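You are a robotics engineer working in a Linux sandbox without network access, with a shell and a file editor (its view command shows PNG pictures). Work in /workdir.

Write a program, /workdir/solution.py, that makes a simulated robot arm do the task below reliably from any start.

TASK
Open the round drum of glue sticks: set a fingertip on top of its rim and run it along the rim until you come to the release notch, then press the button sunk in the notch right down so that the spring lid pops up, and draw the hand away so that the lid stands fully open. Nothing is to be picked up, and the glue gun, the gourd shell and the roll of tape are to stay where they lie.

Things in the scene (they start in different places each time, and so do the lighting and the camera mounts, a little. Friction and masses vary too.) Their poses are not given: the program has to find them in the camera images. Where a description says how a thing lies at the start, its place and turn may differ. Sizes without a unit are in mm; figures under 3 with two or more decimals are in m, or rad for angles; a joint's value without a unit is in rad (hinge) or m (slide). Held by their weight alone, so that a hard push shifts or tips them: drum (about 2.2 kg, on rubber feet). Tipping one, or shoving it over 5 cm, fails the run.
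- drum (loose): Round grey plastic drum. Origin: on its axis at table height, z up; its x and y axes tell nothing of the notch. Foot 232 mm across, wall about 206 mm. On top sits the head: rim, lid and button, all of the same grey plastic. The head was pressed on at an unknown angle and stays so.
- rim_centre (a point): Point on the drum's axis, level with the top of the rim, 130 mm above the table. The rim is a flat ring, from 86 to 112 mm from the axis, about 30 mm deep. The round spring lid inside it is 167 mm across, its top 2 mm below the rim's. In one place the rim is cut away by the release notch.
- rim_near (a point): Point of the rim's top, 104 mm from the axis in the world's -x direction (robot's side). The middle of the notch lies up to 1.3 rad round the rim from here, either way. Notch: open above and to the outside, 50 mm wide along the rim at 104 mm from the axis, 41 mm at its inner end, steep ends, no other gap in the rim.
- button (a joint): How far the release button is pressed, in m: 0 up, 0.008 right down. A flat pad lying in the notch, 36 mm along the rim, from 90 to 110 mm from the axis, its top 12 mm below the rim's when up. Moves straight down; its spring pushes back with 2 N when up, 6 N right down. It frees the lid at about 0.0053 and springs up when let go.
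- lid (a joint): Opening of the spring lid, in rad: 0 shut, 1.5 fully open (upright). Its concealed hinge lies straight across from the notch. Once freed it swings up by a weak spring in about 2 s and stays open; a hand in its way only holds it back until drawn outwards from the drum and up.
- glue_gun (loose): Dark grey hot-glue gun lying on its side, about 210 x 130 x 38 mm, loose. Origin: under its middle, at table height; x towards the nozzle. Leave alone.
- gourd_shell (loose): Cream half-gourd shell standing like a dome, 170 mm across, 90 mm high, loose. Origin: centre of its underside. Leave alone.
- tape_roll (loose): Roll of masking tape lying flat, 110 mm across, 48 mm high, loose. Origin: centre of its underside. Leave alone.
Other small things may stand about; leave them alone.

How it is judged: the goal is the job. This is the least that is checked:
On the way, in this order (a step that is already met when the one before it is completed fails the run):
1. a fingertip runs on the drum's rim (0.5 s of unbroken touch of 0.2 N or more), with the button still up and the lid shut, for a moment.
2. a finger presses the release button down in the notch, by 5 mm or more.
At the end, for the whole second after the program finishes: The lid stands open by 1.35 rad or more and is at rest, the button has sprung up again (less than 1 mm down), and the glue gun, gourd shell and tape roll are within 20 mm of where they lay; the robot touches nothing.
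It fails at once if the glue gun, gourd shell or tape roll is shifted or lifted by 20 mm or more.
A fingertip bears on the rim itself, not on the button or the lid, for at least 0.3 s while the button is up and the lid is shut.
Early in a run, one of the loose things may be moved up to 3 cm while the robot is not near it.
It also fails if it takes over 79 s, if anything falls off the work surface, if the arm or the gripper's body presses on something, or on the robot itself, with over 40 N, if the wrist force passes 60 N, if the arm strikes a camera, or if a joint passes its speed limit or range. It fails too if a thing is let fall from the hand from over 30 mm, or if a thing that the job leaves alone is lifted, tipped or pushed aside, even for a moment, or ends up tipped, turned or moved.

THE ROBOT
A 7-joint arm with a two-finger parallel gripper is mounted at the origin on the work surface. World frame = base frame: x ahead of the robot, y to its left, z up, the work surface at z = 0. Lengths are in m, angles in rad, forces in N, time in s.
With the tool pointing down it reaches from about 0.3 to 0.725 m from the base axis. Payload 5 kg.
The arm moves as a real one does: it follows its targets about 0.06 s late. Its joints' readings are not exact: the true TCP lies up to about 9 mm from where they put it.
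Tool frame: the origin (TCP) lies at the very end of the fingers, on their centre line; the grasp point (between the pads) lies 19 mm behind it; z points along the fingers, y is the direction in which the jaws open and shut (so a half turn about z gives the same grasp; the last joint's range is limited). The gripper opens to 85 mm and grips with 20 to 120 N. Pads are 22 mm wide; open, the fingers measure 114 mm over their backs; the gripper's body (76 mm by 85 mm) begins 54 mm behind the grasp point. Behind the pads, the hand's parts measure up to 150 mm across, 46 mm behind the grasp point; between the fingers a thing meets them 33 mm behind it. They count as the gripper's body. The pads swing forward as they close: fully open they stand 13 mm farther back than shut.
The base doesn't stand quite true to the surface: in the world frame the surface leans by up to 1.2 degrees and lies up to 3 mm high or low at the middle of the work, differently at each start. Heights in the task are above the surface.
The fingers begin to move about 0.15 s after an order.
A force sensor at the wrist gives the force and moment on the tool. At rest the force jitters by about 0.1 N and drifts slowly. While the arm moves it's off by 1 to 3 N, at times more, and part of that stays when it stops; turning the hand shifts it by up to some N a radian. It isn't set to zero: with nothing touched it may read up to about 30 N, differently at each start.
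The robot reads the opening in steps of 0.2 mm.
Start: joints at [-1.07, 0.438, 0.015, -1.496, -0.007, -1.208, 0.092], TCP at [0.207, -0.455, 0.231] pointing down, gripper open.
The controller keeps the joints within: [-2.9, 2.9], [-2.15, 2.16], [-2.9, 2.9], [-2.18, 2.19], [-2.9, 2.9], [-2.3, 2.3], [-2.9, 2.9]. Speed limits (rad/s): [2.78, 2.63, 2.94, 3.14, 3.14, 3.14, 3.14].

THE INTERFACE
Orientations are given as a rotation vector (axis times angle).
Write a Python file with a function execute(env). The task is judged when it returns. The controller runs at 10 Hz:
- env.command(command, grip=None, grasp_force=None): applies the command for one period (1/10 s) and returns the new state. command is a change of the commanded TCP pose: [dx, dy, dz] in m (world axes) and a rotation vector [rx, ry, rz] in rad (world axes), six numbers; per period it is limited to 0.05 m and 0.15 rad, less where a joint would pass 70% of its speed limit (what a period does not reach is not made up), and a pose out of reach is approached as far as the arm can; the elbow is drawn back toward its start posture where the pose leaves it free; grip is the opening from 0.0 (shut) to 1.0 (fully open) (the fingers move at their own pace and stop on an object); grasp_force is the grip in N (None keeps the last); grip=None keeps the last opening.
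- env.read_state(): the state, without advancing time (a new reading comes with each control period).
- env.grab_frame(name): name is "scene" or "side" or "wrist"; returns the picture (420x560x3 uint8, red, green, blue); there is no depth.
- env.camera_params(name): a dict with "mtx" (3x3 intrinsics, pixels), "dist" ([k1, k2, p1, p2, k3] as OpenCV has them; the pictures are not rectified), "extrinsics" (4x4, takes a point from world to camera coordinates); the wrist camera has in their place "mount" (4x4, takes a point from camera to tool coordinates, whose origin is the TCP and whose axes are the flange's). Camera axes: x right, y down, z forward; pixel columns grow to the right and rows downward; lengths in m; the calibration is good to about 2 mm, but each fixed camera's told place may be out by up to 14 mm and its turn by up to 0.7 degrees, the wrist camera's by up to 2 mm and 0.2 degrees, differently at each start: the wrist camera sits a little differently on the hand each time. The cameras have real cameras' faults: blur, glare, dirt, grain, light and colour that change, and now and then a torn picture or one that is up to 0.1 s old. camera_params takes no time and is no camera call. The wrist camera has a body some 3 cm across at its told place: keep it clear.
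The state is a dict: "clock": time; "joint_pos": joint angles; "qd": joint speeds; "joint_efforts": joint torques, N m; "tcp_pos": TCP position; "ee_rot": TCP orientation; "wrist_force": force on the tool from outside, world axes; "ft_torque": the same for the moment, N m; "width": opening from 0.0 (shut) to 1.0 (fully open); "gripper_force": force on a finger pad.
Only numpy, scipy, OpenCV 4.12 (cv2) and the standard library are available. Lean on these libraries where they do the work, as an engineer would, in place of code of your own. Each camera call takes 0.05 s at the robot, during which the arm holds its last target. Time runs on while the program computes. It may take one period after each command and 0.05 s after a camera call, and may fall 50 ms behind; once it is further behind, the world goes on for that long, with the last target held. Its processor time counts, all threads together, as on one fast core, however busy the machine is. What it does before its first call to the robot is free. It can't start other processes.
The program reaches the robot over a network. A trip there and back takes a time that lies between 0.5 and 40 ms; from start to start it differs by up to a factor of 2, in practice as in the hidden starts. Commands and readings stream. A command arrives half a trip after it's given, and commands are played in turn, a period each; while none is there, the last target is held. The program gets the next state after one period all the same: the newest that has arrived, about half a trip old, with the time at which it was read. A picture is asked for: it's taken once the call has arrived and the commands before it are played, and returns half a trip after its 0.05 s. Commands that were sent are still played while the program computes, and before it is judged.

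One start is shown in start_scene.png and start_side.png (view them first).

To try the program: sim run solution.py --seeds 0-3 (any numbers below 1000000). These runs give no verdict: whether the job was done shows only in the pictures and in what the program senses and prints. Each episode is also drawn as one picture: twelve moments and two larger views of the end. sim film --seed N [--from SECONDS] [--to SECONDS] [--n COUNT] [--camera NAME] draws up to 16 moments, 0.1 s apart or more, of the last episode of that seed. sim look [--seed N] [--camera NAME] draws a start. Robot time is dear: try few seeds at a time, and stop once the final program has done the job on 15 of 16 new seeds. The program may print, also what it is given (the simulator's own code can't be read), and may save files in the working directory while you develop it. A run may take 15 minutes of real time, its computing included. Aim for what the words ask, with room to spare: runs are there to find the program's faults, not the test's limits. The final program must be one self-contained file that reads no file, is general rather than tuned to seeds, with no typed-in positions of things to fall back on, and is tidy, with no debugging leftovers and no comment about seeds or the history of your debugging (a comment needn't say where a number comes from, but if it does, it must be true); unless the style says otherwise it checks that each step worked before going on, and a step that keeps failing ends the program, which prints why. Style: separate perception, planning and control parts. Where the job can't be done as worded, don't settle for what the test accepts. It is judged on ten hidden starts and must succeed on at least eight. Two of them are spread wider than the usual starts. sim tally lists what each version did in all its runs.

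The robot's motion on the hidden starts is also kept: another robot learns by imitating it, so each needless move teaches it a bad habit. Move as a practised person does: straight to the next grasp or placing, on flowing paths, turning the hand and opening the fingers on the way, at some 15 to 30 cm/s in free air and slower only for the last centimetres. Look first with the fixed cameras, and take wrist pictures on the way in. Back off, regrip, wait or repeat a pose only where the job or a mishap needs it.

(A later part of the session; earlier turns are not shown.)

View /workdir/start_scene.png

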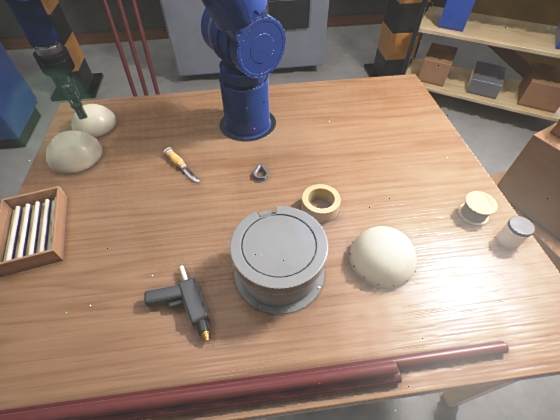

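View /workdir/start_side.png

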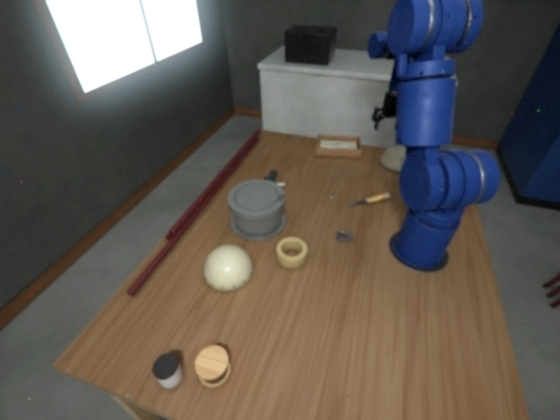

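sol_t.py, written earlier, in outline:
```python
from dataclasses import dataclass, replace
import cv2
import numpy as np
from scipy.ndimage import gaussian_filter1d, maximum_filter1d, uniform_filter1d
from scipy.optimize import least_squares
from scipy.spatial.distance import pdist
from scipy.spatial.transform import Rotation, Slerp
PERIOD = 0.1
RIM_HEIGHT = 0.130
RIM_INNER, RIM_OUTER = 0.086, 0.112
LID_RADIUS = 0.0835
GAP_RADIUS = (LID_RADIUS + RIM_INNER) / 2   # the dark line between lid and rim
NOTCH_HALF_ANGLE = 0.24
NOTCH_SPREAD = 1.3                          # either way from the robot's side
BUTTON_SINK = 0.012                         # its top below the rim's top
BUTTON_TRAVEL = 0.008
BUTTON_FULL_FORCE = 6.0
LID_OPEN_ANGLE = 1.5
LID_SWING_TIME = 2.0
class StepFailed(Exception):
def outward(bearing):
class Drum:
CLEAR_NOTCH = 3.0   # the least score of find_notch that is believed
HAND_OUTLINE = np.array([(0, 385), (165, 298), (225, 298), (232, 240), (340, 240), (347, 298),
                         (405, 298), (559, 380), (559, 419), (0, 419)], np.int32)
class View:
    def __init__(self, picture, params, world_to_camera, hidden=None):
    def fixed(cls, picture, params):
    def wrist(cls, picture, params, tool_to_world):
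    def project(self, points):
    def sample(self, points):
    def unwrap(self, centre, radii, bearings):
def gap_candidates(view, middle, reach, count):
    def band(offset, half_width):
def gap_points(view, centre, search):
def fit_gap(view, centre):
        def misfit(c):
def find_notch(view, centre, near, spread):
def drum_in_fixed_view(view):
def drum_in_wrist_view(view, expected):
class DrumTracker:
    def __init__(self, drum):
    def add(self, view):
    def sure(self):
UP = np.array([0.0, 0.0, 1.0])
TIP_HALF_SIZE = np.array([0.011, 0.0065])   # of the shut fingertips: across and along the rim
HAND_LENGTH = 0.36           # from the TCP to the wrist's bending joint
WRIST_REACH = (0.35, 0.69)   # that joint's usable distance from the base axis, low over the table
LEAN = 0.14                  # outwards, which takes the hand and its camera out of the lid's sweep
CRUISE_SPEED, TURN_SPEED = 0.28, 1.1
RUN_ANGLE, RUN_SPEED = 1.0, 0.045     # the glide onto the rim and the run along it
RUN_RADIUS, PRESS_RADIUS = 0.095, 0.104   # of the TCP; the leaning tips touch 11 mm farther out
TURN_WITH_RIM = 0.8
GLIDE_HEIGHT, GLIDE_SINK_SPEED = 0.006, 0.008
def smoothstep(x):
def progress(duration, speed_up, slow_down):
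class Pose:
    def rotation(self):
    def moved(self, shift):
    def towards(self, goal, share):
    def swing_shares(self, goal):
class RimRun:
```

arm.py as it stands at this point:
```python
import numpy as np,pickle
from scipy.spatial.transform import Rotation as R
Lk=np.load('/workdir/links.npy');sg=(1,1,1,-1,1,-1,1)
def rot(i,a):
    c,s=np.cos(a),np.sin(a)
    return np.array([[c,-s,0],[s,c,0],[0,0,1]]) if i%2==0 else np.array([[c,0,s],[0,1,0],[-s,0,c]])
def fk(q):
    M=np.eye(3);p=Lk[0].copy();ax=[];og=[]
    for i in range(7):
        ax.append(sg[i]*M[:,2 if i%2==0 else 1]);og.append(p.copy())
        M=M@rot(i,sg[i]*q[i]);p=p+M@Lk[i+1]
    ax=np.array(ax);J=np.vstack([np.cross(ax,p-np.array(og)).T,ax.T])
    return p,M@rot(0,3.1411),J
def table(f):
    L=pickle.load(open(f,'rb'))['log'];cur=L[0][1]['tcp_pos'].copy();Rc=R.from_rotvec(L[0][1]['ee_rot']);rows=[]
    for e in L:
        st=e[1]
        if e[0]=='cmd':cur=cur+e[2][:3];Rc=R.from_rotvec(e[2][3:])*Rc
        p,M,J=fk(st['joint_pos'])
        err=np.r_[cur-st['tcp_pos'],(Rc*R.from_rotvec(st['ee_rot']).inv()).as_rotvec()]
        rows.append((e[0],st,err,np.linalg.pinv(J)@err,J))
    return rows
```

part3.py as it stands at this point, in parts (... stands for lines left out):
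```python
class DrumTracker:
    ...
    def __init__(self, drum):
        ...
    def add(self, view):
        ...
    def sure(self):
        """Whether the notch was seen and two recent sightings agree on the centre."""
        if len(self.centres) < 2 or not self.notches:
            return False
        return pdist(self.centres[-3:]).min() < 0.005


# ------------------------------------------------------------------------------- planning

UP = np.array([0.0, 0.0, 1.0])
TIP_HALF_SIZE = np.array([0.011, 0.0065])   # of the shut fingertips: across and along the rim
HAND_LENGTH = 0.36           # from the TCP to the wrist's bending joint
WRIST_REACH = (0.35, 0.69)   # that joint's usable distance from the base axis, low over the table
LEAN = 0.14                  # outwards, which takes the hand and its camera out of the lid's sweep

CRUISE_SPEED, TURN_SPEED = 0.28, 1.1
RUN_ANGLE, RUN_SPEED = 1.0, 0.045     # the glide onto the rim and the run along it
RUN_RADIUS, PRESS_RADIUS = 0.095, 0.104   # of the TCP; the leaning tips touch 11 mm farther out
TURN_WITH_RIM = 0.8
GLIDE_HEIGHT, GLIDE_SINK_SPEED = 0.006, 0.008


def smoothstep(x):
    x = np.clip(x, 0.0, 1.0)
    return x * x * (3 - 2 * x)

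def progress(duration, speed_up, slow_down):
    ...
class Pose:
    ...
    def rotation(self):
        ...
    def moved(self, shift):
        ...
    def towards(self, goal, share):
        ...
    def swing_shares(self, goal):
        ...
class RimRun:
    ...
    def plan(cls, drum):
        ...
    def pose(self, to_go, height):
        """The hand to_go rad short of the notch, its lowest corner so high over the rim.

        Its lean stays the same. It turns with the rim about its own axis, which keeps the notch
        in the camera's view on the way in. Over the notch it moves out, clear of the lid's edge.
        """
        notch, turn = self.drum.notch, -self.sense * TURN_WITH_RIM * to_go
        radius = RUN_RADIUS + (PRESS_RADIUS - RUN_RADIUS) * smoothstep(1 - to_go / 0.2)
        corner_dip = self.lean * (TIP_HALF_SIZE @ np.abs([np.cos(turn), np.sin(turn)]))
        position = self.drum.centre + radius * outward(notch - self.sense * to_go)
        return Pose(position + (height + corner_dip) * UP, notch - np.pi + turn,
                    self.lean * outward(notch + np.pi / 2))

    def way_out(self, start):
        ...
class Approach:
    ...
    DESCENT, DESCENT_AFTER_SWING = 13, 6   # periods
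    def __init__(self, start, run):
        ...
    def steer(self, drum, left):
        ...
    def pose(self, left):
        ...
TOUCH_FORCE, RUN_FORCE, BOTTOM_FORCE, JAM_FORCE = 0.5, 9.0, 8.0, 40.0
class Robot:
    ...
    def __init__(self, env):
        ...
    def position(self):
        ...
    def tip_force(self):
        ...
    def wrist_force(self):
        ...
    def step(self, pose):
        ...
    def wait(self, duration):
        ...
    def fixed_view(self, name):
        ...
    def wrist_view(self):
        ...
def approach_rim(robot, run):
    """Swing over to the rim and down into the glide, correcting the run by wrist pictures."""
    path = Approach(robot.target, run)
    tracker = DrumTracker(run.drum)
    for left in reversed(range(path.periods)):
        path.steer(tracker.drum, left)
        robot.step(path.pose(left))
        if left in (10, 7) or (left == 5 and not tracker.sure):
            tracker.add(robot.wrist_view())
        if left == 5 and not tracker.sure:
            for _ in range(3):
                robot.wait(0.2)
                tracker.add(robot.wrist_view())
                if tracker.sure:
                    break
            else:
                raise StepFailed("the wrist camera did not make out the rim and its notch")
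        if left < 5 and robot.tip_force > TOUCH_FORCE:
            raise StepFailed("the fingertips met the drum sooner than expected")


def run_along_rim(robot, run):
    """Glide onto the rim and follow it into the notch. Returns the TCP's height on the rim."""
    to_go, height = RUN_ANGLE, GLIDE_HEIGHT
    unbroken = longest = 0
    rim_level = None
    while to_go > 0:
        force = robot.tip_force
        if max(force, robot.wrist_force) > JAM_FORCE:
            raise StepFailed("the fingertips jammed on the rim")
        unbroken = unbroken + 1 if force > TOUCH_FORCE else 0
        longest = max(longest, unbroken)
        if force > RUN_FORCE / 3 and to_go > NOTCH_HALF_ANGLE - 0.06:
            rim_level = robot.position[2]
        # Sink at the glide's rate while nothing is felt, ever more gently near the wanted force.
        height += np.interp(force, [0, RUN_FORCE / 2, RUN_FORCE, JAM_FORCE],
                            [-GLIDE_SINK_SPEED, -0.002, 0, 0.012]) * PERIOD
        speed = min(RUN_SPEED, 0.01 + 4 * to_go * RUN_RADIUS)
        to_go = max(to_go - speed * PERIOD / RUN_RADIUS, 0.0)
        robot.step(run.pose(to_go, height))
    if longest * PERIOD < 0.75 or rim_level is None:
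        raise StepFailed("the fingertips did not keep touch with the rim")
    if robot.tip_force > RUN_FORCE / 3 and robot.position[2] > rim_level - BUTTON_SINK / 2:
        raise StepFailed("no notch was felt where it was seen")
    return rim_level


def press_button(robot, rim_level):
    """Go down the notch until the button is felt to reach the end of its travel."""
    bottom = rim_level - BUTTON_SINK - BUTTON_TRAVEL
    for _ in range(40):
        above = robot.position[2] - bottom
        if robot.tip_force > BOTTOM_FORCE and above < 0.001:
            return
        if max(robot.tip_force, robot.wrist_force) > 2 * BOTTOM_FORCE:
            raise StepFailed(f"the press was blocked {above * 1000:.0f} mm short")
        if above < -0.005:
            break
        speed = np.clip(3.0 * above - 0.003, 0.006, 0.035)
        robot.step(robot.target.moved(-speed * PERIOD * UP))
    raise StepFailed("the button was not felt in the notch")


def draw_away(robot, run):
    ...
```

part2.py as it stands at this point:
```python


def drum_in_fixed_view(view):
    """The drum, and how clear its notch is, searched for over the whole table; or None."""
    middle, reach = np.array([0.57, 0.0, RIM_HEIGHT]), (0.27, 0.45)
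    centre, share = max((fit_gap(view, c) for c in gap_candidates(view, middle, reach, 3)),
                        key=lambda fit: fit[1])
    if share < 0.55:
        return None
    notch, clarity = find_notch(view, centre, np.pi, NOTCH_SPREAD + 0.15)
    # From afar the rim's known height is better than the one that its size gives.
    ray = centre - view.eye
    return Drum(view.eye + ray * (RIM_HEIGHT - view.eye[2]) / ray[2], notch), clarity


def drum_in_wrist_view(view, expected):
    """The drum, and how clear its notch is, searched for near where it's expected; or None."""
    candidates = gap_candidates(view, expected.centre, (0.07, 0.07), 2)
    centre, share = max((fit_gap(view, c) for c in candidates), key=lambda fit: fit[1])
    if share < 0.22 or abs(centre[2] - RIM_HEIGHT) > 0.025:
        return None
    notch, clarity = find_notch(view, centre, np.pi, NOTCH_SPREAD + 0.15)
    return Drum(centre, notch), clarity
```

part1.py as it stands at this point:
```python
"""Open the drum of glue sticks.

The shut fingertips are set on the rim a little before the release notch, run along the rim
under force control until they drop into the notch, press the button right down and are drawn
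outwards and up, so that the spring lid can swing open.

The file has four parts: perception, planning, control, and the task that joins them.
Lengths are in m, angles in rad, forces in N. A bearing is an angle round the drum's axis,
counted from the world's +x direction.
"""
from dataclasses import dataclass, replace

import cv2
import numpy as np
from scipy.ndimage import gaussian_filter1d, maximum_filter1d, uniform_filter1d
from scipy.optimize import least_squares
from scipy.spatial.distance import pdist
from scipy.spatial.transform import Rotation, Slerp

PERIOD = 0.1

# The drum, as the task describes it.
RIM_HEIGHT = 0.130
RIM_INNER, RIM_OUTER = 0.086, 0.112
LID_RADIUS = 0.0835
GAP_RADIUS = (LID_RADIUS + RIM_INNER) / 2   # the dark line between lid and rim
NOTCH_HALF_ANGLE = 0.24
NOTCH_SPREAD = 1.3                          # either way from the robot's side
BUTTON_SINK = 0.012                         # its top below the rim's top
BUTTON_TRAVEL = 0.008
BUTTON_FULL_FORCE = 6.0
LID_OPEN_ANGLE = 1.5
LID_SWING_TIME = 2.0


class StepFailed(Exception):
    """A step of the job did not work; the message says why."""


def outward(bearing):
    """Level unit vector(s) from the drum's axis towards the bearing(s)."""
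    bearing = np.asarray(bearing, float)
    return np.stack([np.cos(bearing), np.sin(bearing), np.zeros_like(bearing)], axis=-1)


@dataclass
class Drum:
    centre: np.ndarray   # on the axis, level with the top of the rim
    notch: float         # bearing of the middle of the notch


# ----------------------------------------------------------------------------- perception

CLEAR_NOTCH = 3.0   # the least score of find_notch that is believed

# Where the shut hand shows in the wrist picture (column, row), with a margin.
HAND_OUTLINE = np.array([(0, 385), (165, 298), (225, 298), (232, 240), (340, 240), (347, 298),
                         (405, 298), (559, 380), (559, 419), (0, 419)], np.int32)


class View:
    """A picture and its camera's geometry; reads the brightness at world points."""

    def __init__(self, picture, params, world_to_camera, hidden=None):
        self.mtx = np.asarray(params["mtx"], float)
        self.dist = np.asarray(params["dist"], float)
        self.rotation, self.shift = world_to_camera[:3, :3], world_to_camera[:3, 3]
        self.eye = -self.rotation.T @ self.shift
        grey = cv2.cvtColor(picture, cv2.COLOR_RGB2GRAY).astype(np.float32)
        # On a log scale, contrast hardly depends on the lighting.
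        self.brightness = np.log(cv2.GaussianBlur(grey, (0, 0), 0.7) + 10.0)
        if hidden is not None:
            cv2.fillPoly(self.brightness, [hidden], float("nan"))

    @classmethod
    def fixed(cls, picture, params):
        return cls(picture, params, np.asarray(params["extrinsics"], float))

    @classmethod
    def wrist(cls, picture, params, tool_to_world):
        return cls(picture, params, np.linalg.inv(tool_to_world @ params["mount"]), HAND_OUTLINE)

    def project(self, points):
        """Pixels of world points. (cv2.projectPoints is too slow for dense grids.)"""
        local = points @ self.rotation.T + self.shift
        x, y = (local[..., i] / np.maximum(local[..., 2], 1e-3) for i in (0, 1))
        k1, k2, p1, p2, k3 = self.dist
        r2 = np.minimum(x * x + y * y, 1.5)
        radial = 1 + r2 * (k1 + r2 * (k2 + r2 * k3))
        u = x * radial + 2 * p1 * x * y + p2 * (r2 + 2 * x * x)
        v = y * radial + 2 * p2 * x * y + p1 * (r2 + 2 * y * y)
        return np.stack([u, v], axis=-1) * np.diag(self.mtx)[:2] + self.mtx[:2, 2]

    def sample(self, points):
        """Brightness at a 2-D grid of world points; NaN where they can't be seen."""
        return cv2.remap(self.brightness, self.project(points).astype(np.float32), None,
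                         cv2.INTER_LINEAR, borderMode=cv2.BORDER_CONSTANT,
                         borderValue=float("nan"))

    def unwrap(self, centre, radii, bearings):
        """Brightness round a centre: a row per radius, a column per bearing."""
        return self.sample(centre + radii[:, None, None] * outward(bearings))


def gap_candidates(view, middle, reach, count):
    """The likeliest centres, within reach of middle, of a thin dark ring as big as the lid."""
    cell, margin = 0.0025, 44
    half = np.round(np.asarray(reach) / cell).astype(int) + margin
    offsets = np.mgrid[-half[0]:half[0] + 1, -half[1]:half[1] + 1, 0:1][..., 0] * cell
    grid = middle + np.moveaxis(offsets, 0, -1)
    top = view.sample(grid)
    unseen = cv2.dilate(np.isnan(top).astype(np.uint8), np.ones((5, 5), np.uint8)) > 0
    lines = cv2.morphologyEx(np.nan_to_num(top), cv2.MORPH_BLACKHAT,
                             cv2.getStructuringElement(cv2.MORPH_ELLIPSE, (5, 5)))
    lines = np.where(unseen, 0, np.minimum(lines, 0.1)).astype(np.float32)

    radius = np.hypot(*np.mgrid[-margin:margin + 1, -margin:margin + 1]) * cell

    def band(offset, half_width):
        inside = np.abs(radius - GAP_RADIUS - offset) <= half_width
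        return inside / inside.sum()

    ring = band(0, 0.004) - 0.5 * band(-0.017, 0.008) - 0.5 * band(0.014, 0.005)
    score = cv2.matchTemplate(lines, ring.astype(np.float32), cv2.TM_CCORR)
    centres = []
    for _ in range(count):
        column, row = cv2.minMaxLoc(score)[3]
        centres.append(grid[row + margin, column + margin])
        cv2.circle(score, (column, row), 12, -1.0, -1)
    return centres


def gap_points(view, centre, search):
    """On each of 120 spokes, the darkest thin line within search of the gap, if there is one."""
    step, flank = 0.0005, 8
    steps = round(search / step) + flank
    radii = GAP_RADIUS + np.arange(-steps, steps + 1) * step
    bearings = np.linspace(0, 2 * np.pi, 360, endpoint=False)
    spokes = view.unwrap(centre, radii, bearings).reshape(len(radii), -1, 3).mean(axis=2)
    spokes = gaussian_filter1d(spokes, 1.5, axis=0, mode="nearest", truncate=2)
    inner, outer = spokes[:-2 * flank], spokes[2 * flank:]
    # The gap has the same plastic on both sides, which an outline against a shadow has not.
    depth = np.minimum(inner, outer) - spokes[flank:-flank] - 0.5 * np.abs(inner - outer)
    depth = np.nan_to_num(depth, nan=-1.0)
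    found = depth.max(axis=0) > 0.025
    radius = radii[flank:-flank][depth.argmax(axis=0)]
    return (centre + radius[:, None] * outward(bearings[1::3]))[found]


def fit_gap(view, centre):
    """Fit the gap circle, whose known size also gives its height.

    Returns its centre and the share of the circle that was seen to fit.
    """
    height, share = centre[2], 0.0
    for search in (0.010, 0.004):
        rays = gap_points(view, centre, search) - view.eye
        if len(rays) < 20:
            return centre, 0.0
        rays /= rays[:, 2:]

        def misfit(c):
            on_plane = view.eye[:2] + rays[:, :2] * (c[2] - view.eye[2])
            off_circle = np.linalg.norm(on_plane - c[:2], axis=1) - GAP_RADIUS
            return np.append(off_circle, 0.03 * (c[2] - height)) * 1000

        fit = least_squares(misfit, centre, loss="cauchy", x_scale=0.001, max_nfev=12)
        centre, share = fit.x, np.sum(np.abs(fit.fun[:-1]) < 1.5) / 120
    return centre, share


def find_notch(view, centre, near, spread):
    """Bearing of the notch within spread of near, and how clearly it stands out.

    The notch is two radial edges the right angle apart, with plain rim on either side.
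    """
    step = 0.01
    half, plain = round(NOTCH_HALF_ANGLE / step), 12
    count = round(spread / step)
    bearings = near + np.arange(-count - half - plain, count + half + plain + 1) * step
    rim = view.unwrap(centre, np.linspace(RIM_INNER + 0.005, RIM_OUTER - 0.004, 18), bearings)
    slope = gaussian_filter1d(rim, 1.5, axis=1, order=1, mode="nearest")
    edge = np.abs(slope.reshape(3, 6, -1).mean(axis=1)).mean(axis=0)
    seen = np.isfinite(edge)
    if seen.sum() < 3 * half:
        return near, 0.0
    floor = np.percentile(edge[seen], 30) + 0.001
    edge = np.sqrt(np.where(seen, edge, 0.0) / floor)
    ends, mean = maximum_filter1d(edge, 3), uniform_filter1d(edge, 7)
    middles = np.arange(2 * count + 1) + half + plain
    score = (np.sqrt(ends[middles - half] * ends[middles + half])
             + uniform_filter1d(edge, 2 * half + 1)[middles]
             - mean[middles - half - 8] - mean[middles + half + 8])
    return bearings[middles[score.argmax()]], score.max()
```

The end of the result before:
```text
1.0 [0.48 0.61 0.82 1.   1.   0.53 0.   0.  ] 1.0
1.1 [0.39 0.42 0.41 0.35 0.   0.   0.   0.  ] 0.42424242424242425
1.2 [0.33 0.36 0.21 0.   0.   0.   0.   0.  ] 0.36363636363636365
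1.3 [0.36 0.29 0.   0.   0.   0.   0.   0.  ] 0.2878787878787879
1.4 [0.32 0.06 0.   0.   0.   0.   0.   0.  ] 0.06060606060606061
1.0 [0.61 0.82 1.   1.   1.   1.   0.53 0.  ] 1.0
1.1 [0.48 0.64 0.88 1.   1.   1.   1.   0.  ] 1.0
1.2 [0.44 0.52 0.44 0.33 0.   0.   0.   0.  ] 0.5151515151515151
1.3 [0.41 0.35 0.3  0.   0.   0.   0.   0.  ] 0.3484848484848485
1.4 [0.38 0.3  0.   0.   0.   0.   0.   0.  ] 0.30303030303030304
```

```bash
cd /workdir; python3 - <<'E'
s=open('part3.py').read()
s=s.replace("\nTURN_WITH_RIM = 0.8","").replace("-self.sense * TURN_WITH_RIM * to_go","-self.sense * to_go").replace("radius * outward(notch - self.sense * to_go)","radius * outward(notch + turn)").replace("1.0, 0.045 ","1.0, 0.038 ")
s=s.replace("left in (10, 7) or (left == 5 and","left in (9, 7) or (left == 6 and").replace("if left == 5 and not","if left == 6 and not").replace("left < 5 and","left < 6 and")
open('part3.py','w').write(s)
E
cat part[1-4].py rec.py > dev.py; sim run dev.py --seeds 2,3
```

```text
seed 2: ran (11.86 s)
  peaks (forces smoothed over 0.04 s; joint_speed as a share of its limit): {'wrist_N': 14.12, 'joint_speed': 0.22}
  printed:
     scene (array([568.1,  46.7, 130. ]), np.float64(0.65), np.float32(6.4))
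     wrist (array([571.2,  46.2, 125.1]), np.float64(0.66), np.float32(12.3))
     wrist (array([571.1,  46.1, 125. ]), np.float64(0.66), np.float32(13.7))
     sense -1.0 lean 0.14 aside 0.58 D 0.573
      run_along_rim ends 6.7 err rad 0.5 tan 1.2 q4 -1.77
       F  0.0  0.0  0.0  0.0  0.0  0.0  0.0  0.0  2.7  5.4  6.6  6.7  7.0  8.1  8.6  8.9  9.1  8.9  8.8  9.3  8.5  0.0  0.0  0.0  0.0  0.0
       z  4.7  2.5  1.0  1.5  2.4  2.4  1.7  0.7  0.0 -0.1 -0.2 -0.2 -0.2 -0.2 -0.2 -0.2 -0.2 -0.2 -0.2 -0.3 -0.7 -1.3 -2.0 -2.7 -3.4 -4.0
      press_button ends 7.3 err rad 0.2 tan 1.1 q4 -1.79
       F  0.0  0.0  0.0  3.4  5.0 12.5
       z -4.5 -5.4 -8.6 -13.7 -18.2 -20.3
      draw_away ends 8.2 err rad 48.6 tan -1.4 q4 -1.77
       F 13.7  4.7  0.8  0.0  0.0  0.0  0.0  0.0  0.0
       W 14.4  6.9  1.4  1.0  0.6  1.5  1.2  1.6  0.5
    key 93530
seed 3: ran (11.47 s)
  peaks (forces smoothed over 0.04 s; joint_speed as a share of its limit): {'wrist_N': 21.67, 'joint_speed': 0.17}
  printed:
     scene (array([ 659.8, -135.2,  130. ]), np.float64(-1.25), np.float32(6.4))
     wrist (array([ 655.6, -129. ,  123.4]), np.float64(-1.26), np.float32(9.6))
     wrist (array([ 656.2, -128.9,  123. ]), np.float64(-1.25), np.float32(9.2))
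     sense -1.0 lean 0.14 aside -1.07 D 0.668
      run_along_rim ends 6.0 err rad -0.8 tan 1.7 q4 -1.24
       F  0.0  0.0  0.0  0.0  3.7  9.8 10.2  7.4  8.2  9.4  9.5 10.0 10.3 11.5 10.4 10.9 11.5 11.8  8.3  5.3  0.0  0.0  0.0  0.0  0.0  0.0
       z  3.5  2.1  2.0  1.4  0.6  0.3  0.3  0.5  0.5  0.5  0.5  0.5  0.6  0.6  0.7  0.7  0.7  0.8  0.8  0.7  0.4 -0.3 -1.2 -2.0 -2.8 -3.7
      press_button ends 6.9 err rad 0.3 tan -0.6 q4 -1.25
       F  0.0  0.0  0.0  1.9  4.7  5.6  6.0  7.0 15.9
       z -3.8 -4.7 -6.9 -11.5 -15.6 -17.6 -18.4 -19.0 -19.5
      draw_away ends 7.8 err rad 48.1 tan 0.7 q4 -1.19
       F 21.7 14.7  1.7  0.0  0.0  0.0  0.0  0.0  0.0
       W 21.8 13.9  1.7  1.8  0.7  0.5  0.5  0.7  0.6
    key 47516
seed 2 drawn, picture: /workdir/pics/film_12_2.png
seed 3 drawn, picture: /workdir/pics/film_12_3.png
2 run
```

```bash
cd /workdir; sim film --seed 2 --from 7.0 --to 10.0 --n 16 --camera side; python3 - <<'E'
import pickle,cv2,numpy as np
rows=[]
for k in(93530,47516):
    d=pickle.load(open(f'data/run_{k}.pkl','rb'))
    for n in('scene','side','wrist'):
        ims=[e[3][...,::-1] for e in d['log'] if e[0]=='img' and e[2]==n][-6:]
        rows.append(np.hstack([cv2.resize(i,None,fx=.6,fy=.6,interpolation=cv2.INTER_AREA) for i in ims]))
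cv2.imwrite('m.png',np.vstack(rows))
E
ls -t pics | head -1
```

View /workdir/m.png

```text
picture: /workdir/pics/part_1_2.png
part_1_2.png
```

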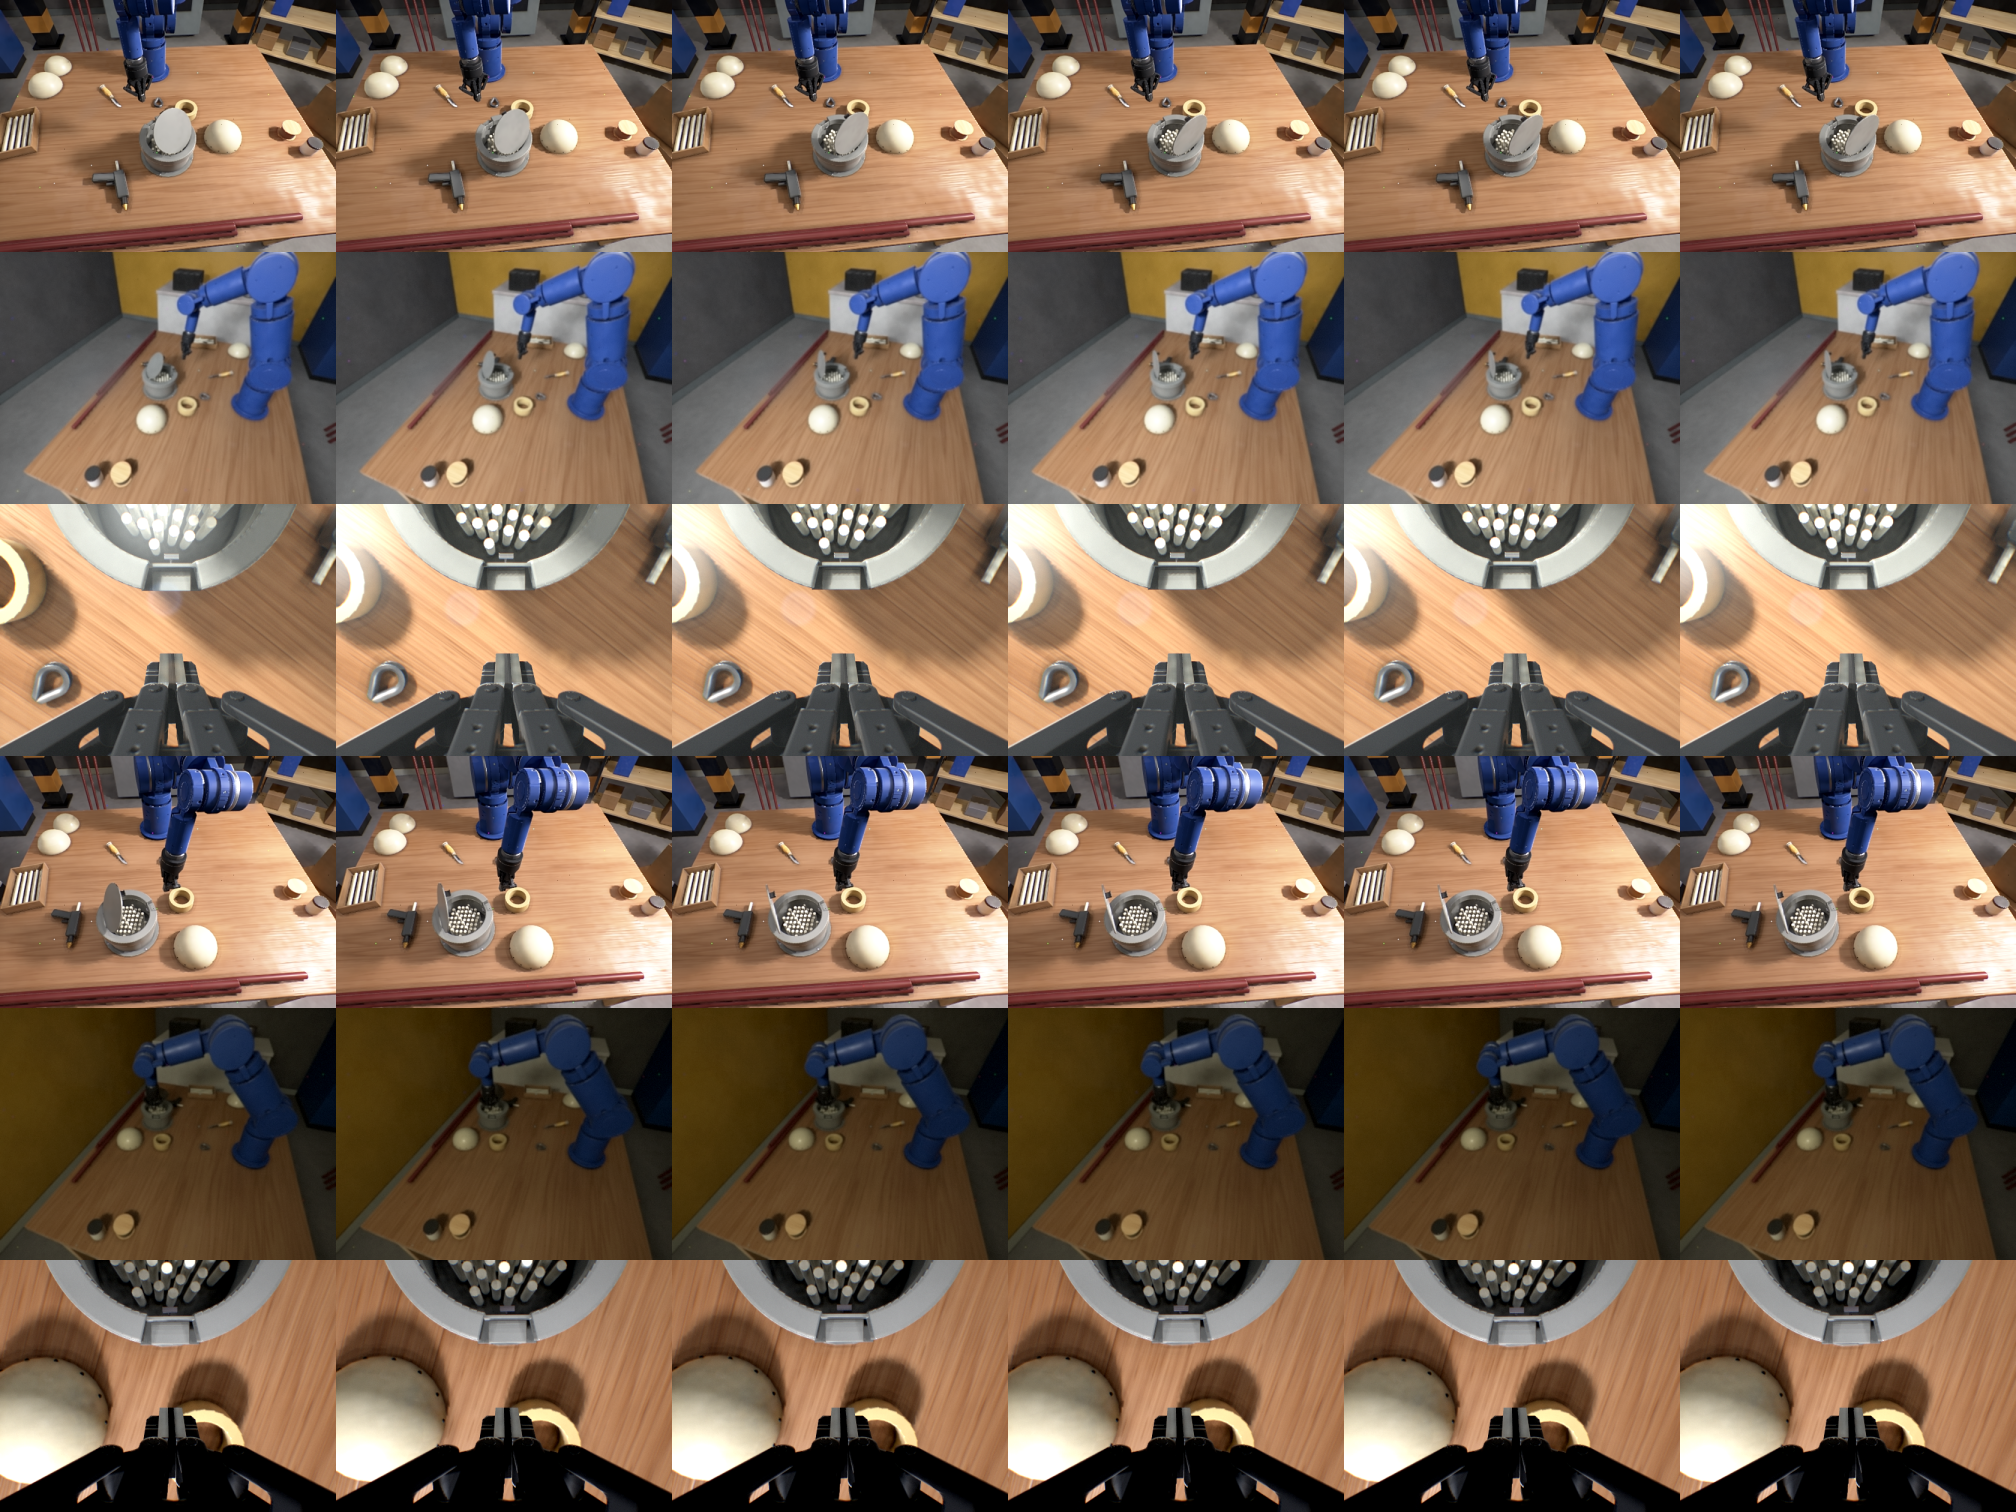

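View /workdir/pics/part_1_2.png

```bash
cd /workdir; cat > t4.py <<'E'
import pickle,glob,sys,time
from sol_t import *
def lid_outline(drum,angles,hr=.080,hz=-.008):
    a=np.linspace(0,2*np.pi,72,endpoint=False)
    o,t=outward(drum.notch),outward(drum.notch+np.pi/2)
    hinge=drum.centre-hr*o+hz*UP
    along=hr+LID_RADIUS*np.cos(a);side=LID_RADIUS*np.sin(a);n=-.002-hz
    c,s=np.cos(angles)[:,None,None],np.sin(angles)[:,None,None]
    return hinge+along[:,None]*(c*o+s*UP)+n*(c*UP-s*o)+side[:,None]*t
rows=[]
for f in sorted(glob.glob('data/run_*.pkl')):
    d=pickle.load(open(f,'rb'));ims=[e[3] for e in d['log'] if e[0]=='img' and e[2]=='scene']
    v=View.fixed(ims[0],d['p']['scene']);drum,_=drum_in_fixed_view(v)
    row=[]
    for im in ims[1:5]+ims[-1:]:
        c=v.project(drum.centre+.06*UP);o=c-80
        t=cv2.resize(cv2.getRectSubPix(im,(161,161),tuple(c)),None,fx=2.5,fy=2.5,interpolation=cv2.INTER_CUBIC)[...,::-1].copy()
        for p in v.project(lid_outline(drum,np.array([1.5])))[0][::2]:
            cv2.circle(t,tuple(((p-o+.5)*2.5-.5).round().astype(int)),1,(0,0,255),-1)
        row.append(t)
    rows.append(np.hstack(row))
cv2.imwrite('m.png',np.vstack(rows))
E
cat part[1-4].py > sol_t.py; python3 t4.py
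```

View /workdir/m.png

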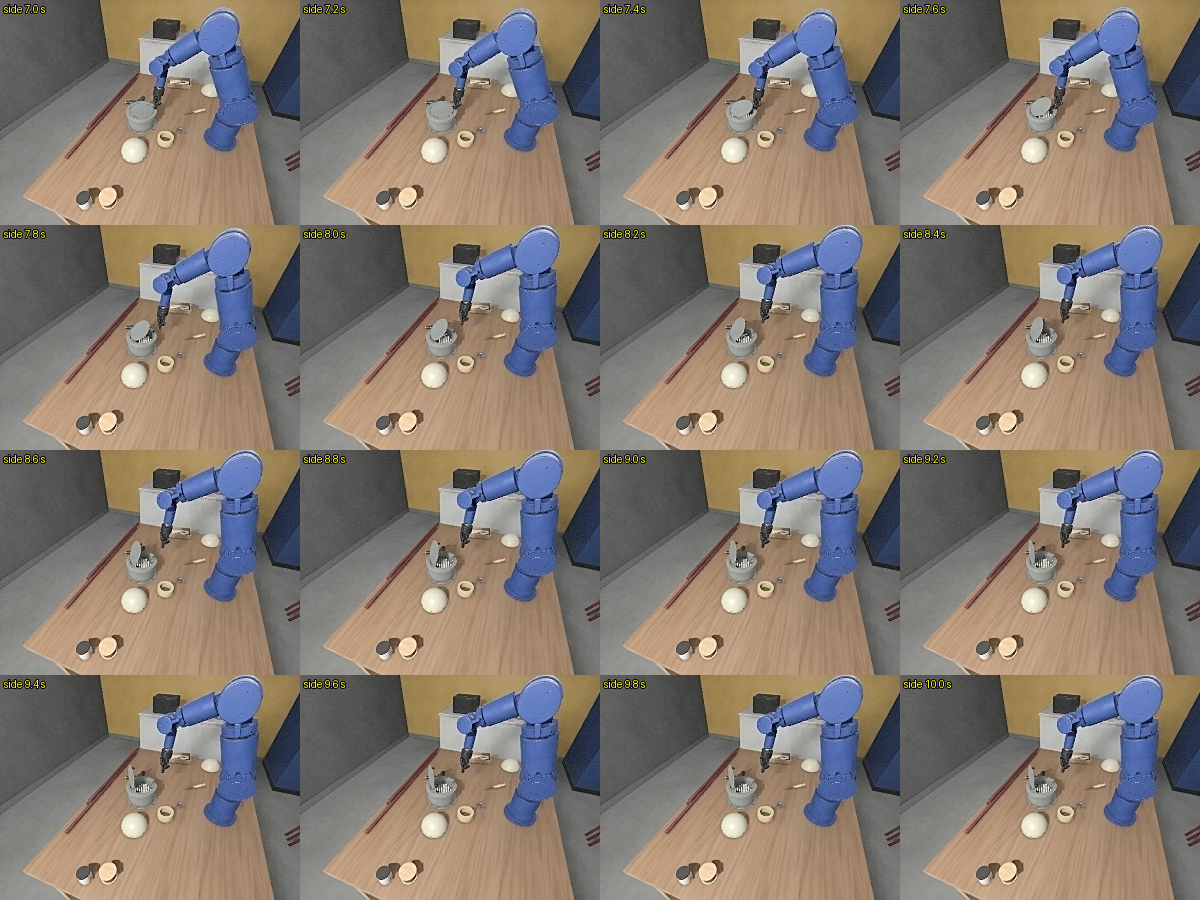

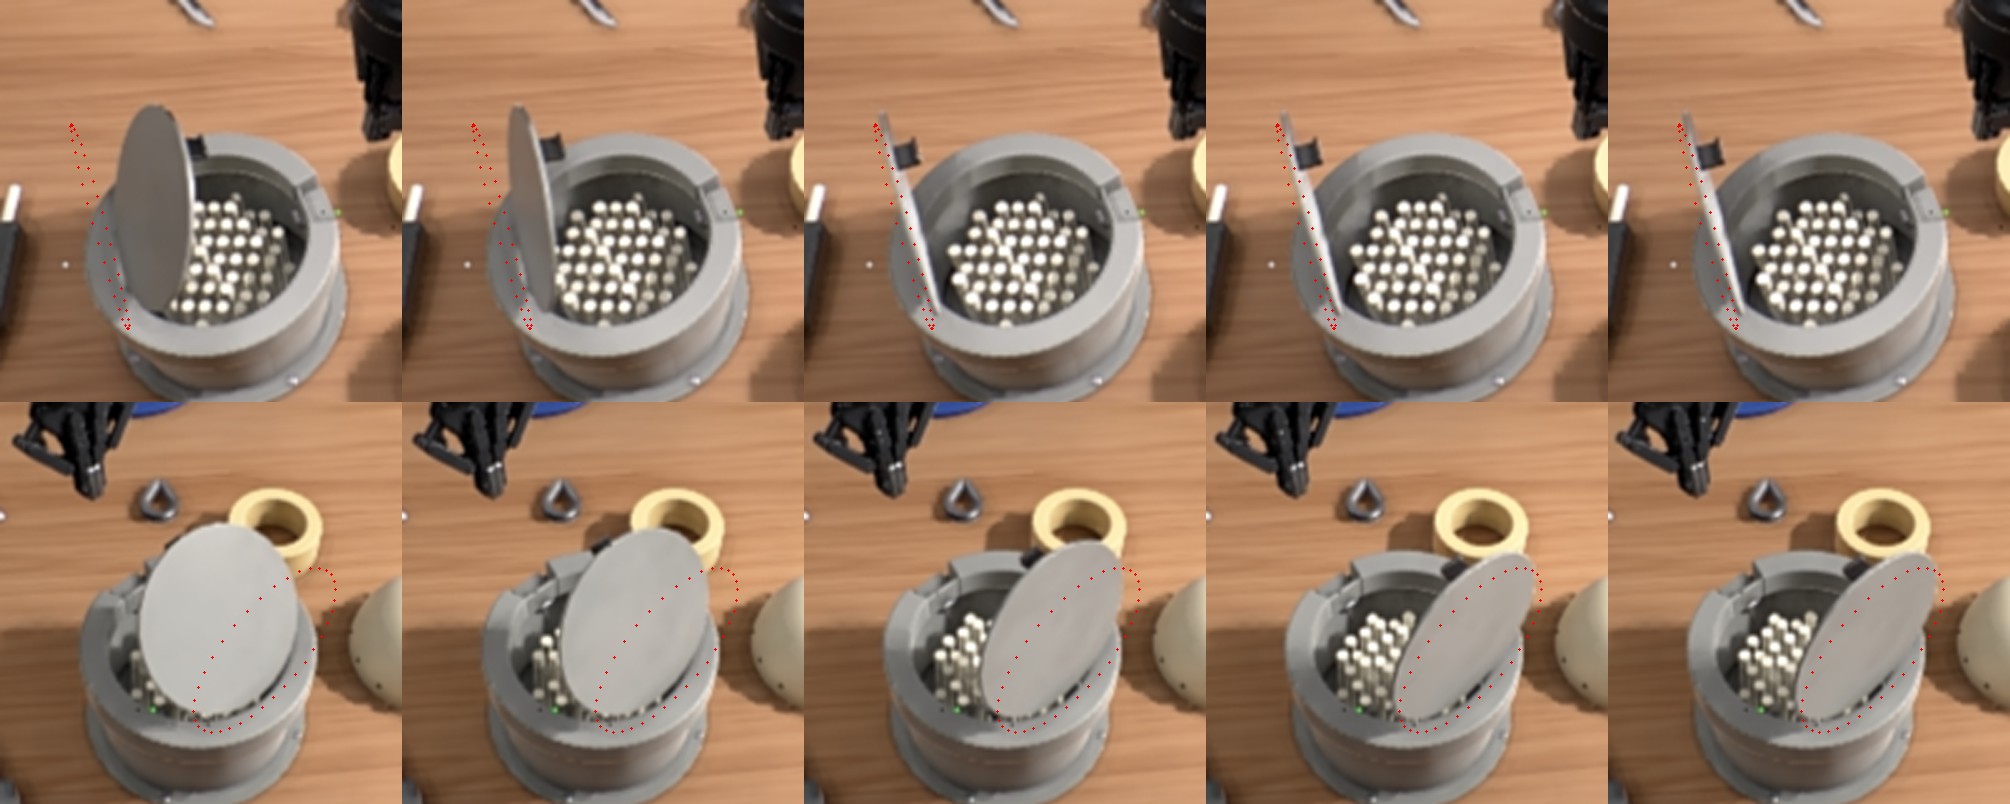

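```bash
cd /workdir; python3 - <<'E'
s=open('part3.py').read()
new='''

def outline_contrast(view, outlines):
    """How well each closed outline (a row of world points) lies on edges in the picture."""
    pixels = view.project(outlines)
    along = np.roll(pixels, -1, axis=1) - np.roll(pixels, 1, axis=1)
    across = along[..., ::-1] * [1, -1] / (np.linalg.norm(along, axis=-1, keepdims=True) + 1e-6)
    step = np.abs(view.read(pixels + across) - view.read(pixels - across))
    return np.minimum(np.nan_to_num(step), 0.15).mean(axis=1)


def lid_angle(view, drum):
    """How far the lid stands open in a fixed camera's picture; 0 if it is shut."""
    bearings = np.linspace(0, 2 * np.pi, 60, endpoint=False)
    if fit_gap(view, gap_candidates(view, drum.centre, (0.04, 0.04), 1)[0])[1] > SEEN_GAP:
        return 0.0
    # Find the rim afresh in this picture, so that the camera's placing error drops out.
    centres = drum.centre + np.mgrid[-12:13, -12:13, 0:1].reshape(3, -1).T * 0.0025
    rim = sum(outline_contrast(view, centres[:, None] + radius * outward(bearings))
              for radius in (RIM_INNER, RIM_OUTER))
    front, side = outward(drum.notch), outward(drum.notch + np.pi / 2)
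    hinge = centres[rim.argmax()] - LID_RADIUS * front + HINGE_HEIGHT * UP
    angles = np.arange(0.3, LID_OPEN_ANGLE + 0.15, 0.02)
    lid_front = np.outer(np.cos(angles), front) + np.outer(np.sin(angles), UP)
    outlines = hinge + LID_RADIUS * ((1 + np.cos(bearings))[:, None] * lid_front[:, None]
                                     + np.outer(np.sin(bearings), side))
    return angles[outline_contrast(view, outlines).argmax()]
'''
s=s.replace("\n\n# ------------------------------------------------------------------------------- planning\n\nUP = np.array([0.0, 0.0, 1.0])\n",new+"\n\n# ------------------------------------------------------------------------------- planning\n\n")
s=s.replace("to_go > NOTCH_HALF_ANGLE - 0.06","to_go > NOTCH_HALF_ANGLE").replace("above < 0.001:","above < 0.002:")
open('part3.py','w').write(s)
s=open('part2.py').read().replace("share < 0.55","share < SEEN_GAP");open('part2.py','w').write(s)
s=open('part1.py').read()
s=s.replace("PERIOD = 0.1\n","PERIOD = 0.1\nUP = np.array([0.0, 0.0, 1.0])\n").replace("LID_SWING_TIME = 2.0\n","LID_SWING_TIME = 2.0\nHINGE_HEIGHT = 0.0\n")
s=s.replace("CLEAR_NOTCH = 3.0 ","SEEN_GAP = 0.55     # the least share of the gap circle that shows a shut lid from afar\nCLEAR_NOTCH = 3.0 ")
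a=s.index("    def sample(");b=s.index("    def unwrap(")
s=s[:a]+'''    def read(self, pixels):
        """Brightness at a 2-D grid of pixels; NaN off the picture and behind the hand."""
        return cv2.remap(self.brightness, pixels.astype(np.float32), None, cv2.INTER_LINEAR,
                         borderMode=cv2.BORDER_CONSTANT, borderValue=float("nan"))

    def sample(self, points):
        return self.read(self.project(points))

'''+s[b:]
open('part1.py','w').write(s)
E
cat part[1-4].py > sol_t.py; cat > t5.py <<'E'
import pickle,glob,time
import sol_t as S
from sol_t import *
from scipy.optimize import brute
data=[]
for f in sorted(glob.glob('data/run_*.pkl')):
    d=pickle.load(open(f,'rb'));V=[View.fixed(e[3],d['p']['scene']) for e in d['log'] if e[0]=='img' and e[2]=='scene']
    drum,_=drum_in_fixed_view(V[0]);data.append((V,drum))
    for hh in(-.004,0,.004):
        S.HINGE_HEIGHT=hh;t0=time.time()
        print(f,hh,[round(float(lid_angle(v,drum)),2) for v in V],(time.time()-t0)/len(V))
a=np.linspace(0,2*np.pi,60,endpoint=False)
best=[]
for hr in np.arange(.06,.1,.002):
  for hz in np.arange(-.012,.02,.002):
    sc=0
    for V,drum in data:
        o,t=outward(drum.notch),outward(drum.notch+np.pi/2);f=np.cos(1.5)*o+np.sin(1.5)*UP
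        out=drum.centre-hr*o+hz*UP+LID_RADIUS*((1+np.cos(a))[:,None]*f+np.outer(np.sin(a),t))
        sc+=outline_contrast(V[-1],out[None])[0]
    best.append((round(sc,3),round(hr,3),round(hz,3)))
print(np.array(sorted(best)[-6:]))
E
python3 t5.py
cat > t6.py <<'E'
import itertools
from sol_t import *
from arm import fk
q0=np.array([-1.07,.438,.015,-1.496,-.007,-1.208,.092]);lim=np.array([2.9,2.15,2.9,2.18,2.9,2.3,2.9])
start=Pose(np.array([.2064,-.455,.2308]),-1.145,np.zeros(3))
for D,az in itertools.product((.45,.475,.5,.6,.68,.71),(-.5,0,.5)):
  line=[]
  for d in(-1.3,-.8,-.3,0.01,.3,.8,1.3):
    run=RimRun.plan(Drum(D*outward(az)+.13*UP,np.pi+d));ap=Approach(start,run)
    P=[ap.pose(l) for l in reversed(range(ap.periods))]+[run.pose(t,0) for t in np.linspace(1,0,12)]+[run.pose(0,-.02)]
    nwork=len(P);P+=run.way_out(P[-1]);q=q0.copy();E=[];Q=[q0]
    for p in P:
        Rt=p.rotation
        for it in range(6):
            x,M,J=fk(q);e=np.r_[p.position-x,(Rt*Rotation.from_matrix(M).inv()).as_rotvec()]
            Ji=J.T@np.linalg.inv(J@J.T+1e-4*np.eye(6))
            q=np.clip(q+Ji@e+(np.eye(7)-Ji@J)@(q0-q)*.01,-lim,lim)
        E.append(np.linalg.norm(p.position-fk(q)[0]));Q.append(q)
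    Q=np.array(Q)
    line.append('%+d e%2.0f/%2.0f q4 %.2f q7 %.1f v%.1f'%(run.sense,max(E[:nwork])*1e3,max(E)*1e3,np.abs(Q[:,3]).max(),np.abs(Q[:,6]).max(),np.abs(np.diff(Q,axis=0)).max()*10))
  print(D,az,' | '.join(line))
E
python3 t6.py
```

```text
data/run_47516.pkl -0.004 [0.0, 1.04, 1.24, 1.48, 1.48, 1.48, 1.48] 0.011593886784144811
data/run_47516.pkl 0 [0.0, 1.04, 1.24, 1.48, 1.48, 1.48, 1.48] 0.011382920401436942
data/run_47516.pkl 0.004 [0.0, 1.04, 1.24, 1.48, 1.48, 1.48, 1.48] 0.011470556259155273
data/run_93530.pkl -0.004 [0.0, 0.84, 1.08, 1.28, 1.4, 1.4, 1.4] 0.011814083371843611
data/run_93530.pkl 0 [0.0, 0.82, 1.1, 1.3, 1.44, 1.44, 1.44] 0.011651890618460519
data/run_93530.pkl 0.004 [0.0, 0.84, 1.1, 1.28, 1.38, 1.38, 1.38] 0.011539425168718611
[[0.20900001 0.076      0.002     ]
 [0.20900001 0.078      0.        ]
 [0.212      0.076      0.        ]
 [0.212      0.078      0.006     ]
 [0.21600001 0.078      0.002     ]
 [0.21799999 0.078      0.004     ]]
0.45 -0.5 +1 e 0/ 0 q4 2.08 q7 2.2 v1.5 | +1 e 5/ 5 q4 2.18 q7 1.7 v1.2 | -1 e19/19 q4 2.18 q7 1.3 v1.1 | -1 e 5/ 5 q4 2.18 q7 1.6 v1.0 | -1 e 0/ 0 q4 2.15 q7 1.9 v0.9 | +1 e 0/ 0 q4 2.12 q7 1.6 v1.1 | +1 e 0/ 0 q4 1.99 q7 1.9 v0.9
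0.45 0 -1 e29/29 q4 2.18 q7 2.0 v1.1 | +1 e 0/ 0 q4 2.16 q7 2.3 v1.0 | +1 e34/34 q4 2.18 q7 1.9 v1.2 | -1 e36/36 q4 2.18 q7 1.1 v1.1 | -1 e37/37 q4 2.18 q7 1.4 v1.0 | -1 e18/18 q4 2.18 q7 1.9 v0.8 | +1 e 2/ 2 q4 2.18 q7 1.6 v1.1
0.45 0.5 -1 e 0/ 0 q4 2.16 q7 2.5 v1.0 | -1 e50/50 q4 2.18 q7 2.1 v1.1 | +1 e29/29 q4 2.18 q7 2.5 v1.0 | +1 e45/45 q4 2.18 q7 2.1 v1.2 | +1 e52/52 q4 2.18 q7 1.9 v1.3 | -1 e50/50 q4 2.18 q7 1.3 v0.9 | -1 e41/41 q4 2.18 q7 1.8 v0.8
0.475 -0.5 +1 e 0/ 0 q4 2.02 q7 2.2 v1.5 | +1 e 0/ 0 q4 2.16 q7 1.8 v1.2 | -1 e 1/ 1 q4 2.18 q7 1.3 v1.1 | -1 e 0/ 0 q4 2.17 q7 1.7 v1.0 | -1 e 0/ 0 q4 2.11 q7 1.9 v0.9 | +1 e 0/ 0 q4 2.06 q7 1.6 v1.0 | +1 e 0/ 0 q4 1.93 q7 1.9 v0.9
0.475 0 -1 e 5/ 5 q4 2.18 q7 2.0 v1.1 | +1 e 0/ 0 q4 2.10 q7 2.4 v1.0 | +1 e25/25 q4 2.18 q7 1.9 v1.1 | -1 e28/28 q4 2.18 q7 1.1 v1.1 | -1 e29/29 q4 2.18 q7 1.4 v1.0 | -1 e 0/ 0 q4 2.17 q7 1.9 v0.8 | +1 e 0/ 0 q4 2.12 q7 1.5 v1.0
0.475 0.5 -1 e 0/ 0 q4 2.08 q7 2.4 v0.9 | -1 e30/30 q4 2.18 q7 2.0 v1.1 | +1 e 6/ 6 q4 2.18 q7 2.5 v0.9 | +1 e43/43 q4 2.18 q7 2.2 v1.2 | +1 e46/46 q4 2.18 q7 1.9 v1.3 | -1 e45/45 q4 2.18 q7 1.3 v0.9 | -1 e26/26 q4 2.18 q7 1.8 v0.8
0.5 -0.5 +1 e 0/ 0 q4 1.95 q7 2.2 v1.4 | +1 e 0/ 0 q4 2.15 q7 1.8 v1.2 | -1 e 0/ 0 q4 2.18 q7 1.3 v1.1 | -1 e 0/ 0 q4 2.13 q7 1.7 v0.9 | -1 e 0/ 0 q4 2.04 q7 1.9 v0.9 | +1 e 0/ 0 q4 2.00 q7 1.5 v1.0 | +1 e 0/ 0 q4 1.86 q7 1.8 v0.9
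0.5 0 -1 e 0/ 0 q4 2.11 q7 2.0 v1.0 | +1 e 0/ 0 q4 2.02 q7 2.3 v0.9 | +1 e23/23 q4 2.18 q7 1.9 v1.1 | -1 e28/28 q4 2.18 q7 1.1 v1.1 | -1 e25/25 q4 2.18 q7 1.4 v1.0 | -1 e 0/ 0 q4 2.11 q7 1.8 v0.8 | +1 e 0/ 0 q4 2.06 q7 1.5 v1.0
0.5 0.5 -1 e 0/ 0 q4 1.99 q7 2.4 v0.9 | -1 e 4/ 4 q4 2.18 q7 2.1 v1.0 | +1 e 0/ 0 q4 2.11 q7 2.4 v0.9 | +1 e31/31 q4 2.18 q7 2.2 v1.1 | +1 e47/47 q4 2.18 q7 1.9 v1.3 | -1 e42/42 q4 2.18 q7 1.3 v0.9 | -1 e 0/ 0 q4 2.17 q7 1.7 v0.8
0.6 -0.5 +1 e 0/ 0 q4 1.64 q7 2.2 v1.3 | +1 e 0/ 0 q4 1.86 q7 1.7 v1.1 | -1 e 0/ 0 q4 1.91 q7 1.2 v1.0 | -1 e 0/ 0 q4 1.85 q7 1.5 v0.9 | -1 e 0/ 0 q4 1.76 q7 1.8 v0.9 | +1 e 0/ 0 q4 1.71 q7 1.4 v0.9 | +1 e 0/ 0 q4 1.56 q7 1.8 v0.8
0.6 0 -1 e 0/ 0 q4 1.78 q7 1.8 v0.9 | +1 e 0/ 0 q4 1.70 q7 2.2 v0.8 | +1 e 0/ 0 q4 1.92 q7 1.8 v1.0 | -1 e 0/ 0 q4 1.98 q7 1.0 v1.0 | -1 e 0/ 0 q4 1.96 q7 1.2 v0.9 | -1 e 0/ 0 q4 1.82 q7 1.7 v0.8 | +1 e 0/ 0 q4 1.77 q7 1.3 v0.9
0.6 0.5 -1 e 0/ 0 q4 1.64 q7 2.3 v0.9 | -1 e 0/ 0 q4 1.85 q7 1.9 v1.0 | +1 e 0/ 0 q4 1.76 q7 2.3 v0.8 | +1 e 0/ 0 q4 1.92 q7 2.1 v0.9 | +1 e 0/ 0 q4 2.02 q7 1.8 v1.0 | -1 e 0/ 0 q4 2.02 q7 1.2 v0.9 | -1 e 0/ 0 q4 1.88 q7 1.6 v0.8
0.68 -0.5 +1 e 0/ 0 q4 1.50 q7 2.2 v1.1 | +1 e 0/ 0 q4 1.62 q7 1.7 v0.9 | -1 e 0/ 0 q4 1.67 q7 1.2 v0.9 | -1 e 0/ 0 q4 1.60 q7 1.5 v0.9 | -1 e 0/ 0 q4 1.50 q7 1.8 v0.8 | +1 e 0/ 0 q4 1.50 q7 1.3 v0.9 | +1 e 0/ 4 q4 1.50 q7 1.8 v3.7
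0.68 0 -1 e 0/ 0 q4 1.50 q7 1.8 v0.9 | +1 e 0/ 0 q4 1.50 q7 2.2 v0.9 | +1 e 0/ 0 q4 1.67 q7 1.8 v0.9 | -1 e 0/ 0 q4 1.73 q7 0.9 v1.0 | -1 e 0/ 0 q4 1.71 q7 1.2 v0.9 | -1 e 0/ 0 q4 1.53 q7 1.7 v0.9 | +1 e 0/ 0 q4 1.50 q7 1.2 v0.9
0.68 0.5 -1 e 0/ 7 q4 1.50 q7 2.3 v4.9 | -1 e 0/ 0 q4 1.55 q7 1.8 v0.9 | +1 e 0/ 0 q4 1.50 q7 2.3 v0.8 | +1 e 0/ 0 q4 1.65 q7 2.0 v0.9 | +1 e 0/ 0 q4 1.77 q7 1.7 v0.9 | -1 e 0/ 0 q4 1.76 q7 1.1 v0.9 | -1 e 0/ 0 q4 1.58 q7 1.7 v0.9
0.71 -0.5 -1 e 0/ 0 q4 1.50 q7 1.2 v1.0 | +1 e 0/ 0 q4 1.52 q7 1.7 v0.9 | -1 e 0/ 0 q4 1.57 q7 1.2 v0.9 | -1 e 0/ 0 q4 1.50 q7 1.5 v0.9 | +1 e 0/ 0 q4 1.50 q7 0.8 v1.0 | +1 e 0/ 0 q4 1.50 q7 1.3 v0.9 | +1 e 0/100 q4 1.50 q7 2.2 v16.0
0.71 0 -1 e 0/ 0 q4 1.50 q7 1.7 v0.9 | -1 e 0/ 0 q4 1.50 q7 1.3 v0.9 | +1 e 0/ 0 q4 1.57 q7 1.7 v0.9 | -1 e 0/ 0 q4 1.64 q7 0.9 v1.0 | -1 e 0/ 0 q4 1.61 q7 1.2 v0.9 | +1 e 0/ 0 q4 1.50 q7 0.7 v1.0 | +1 e 0/ 0 q4 1.50 q7 1.2 v1.0
0.71 0.5 -1 e 0/51 q4 1.50 q7 2.5 v8.5 | -1 e 0/ 0 q4 1.50 q7 1.8 v0.9 | -1 e 0/ 0 q4 1.57 q7 1.3 v1.0 | +1 e 0/ 0 q4 1.54 q7 2.0 v0.9 | +1 e 0/ 0 q4 1.66 q7 1.7 v0.9 | -1 e 0/ 0 q4 1.66 q7 1.1 v0.9 | +1 e 0/ 0 q4 1.54 q7 0.7 v1.0
```

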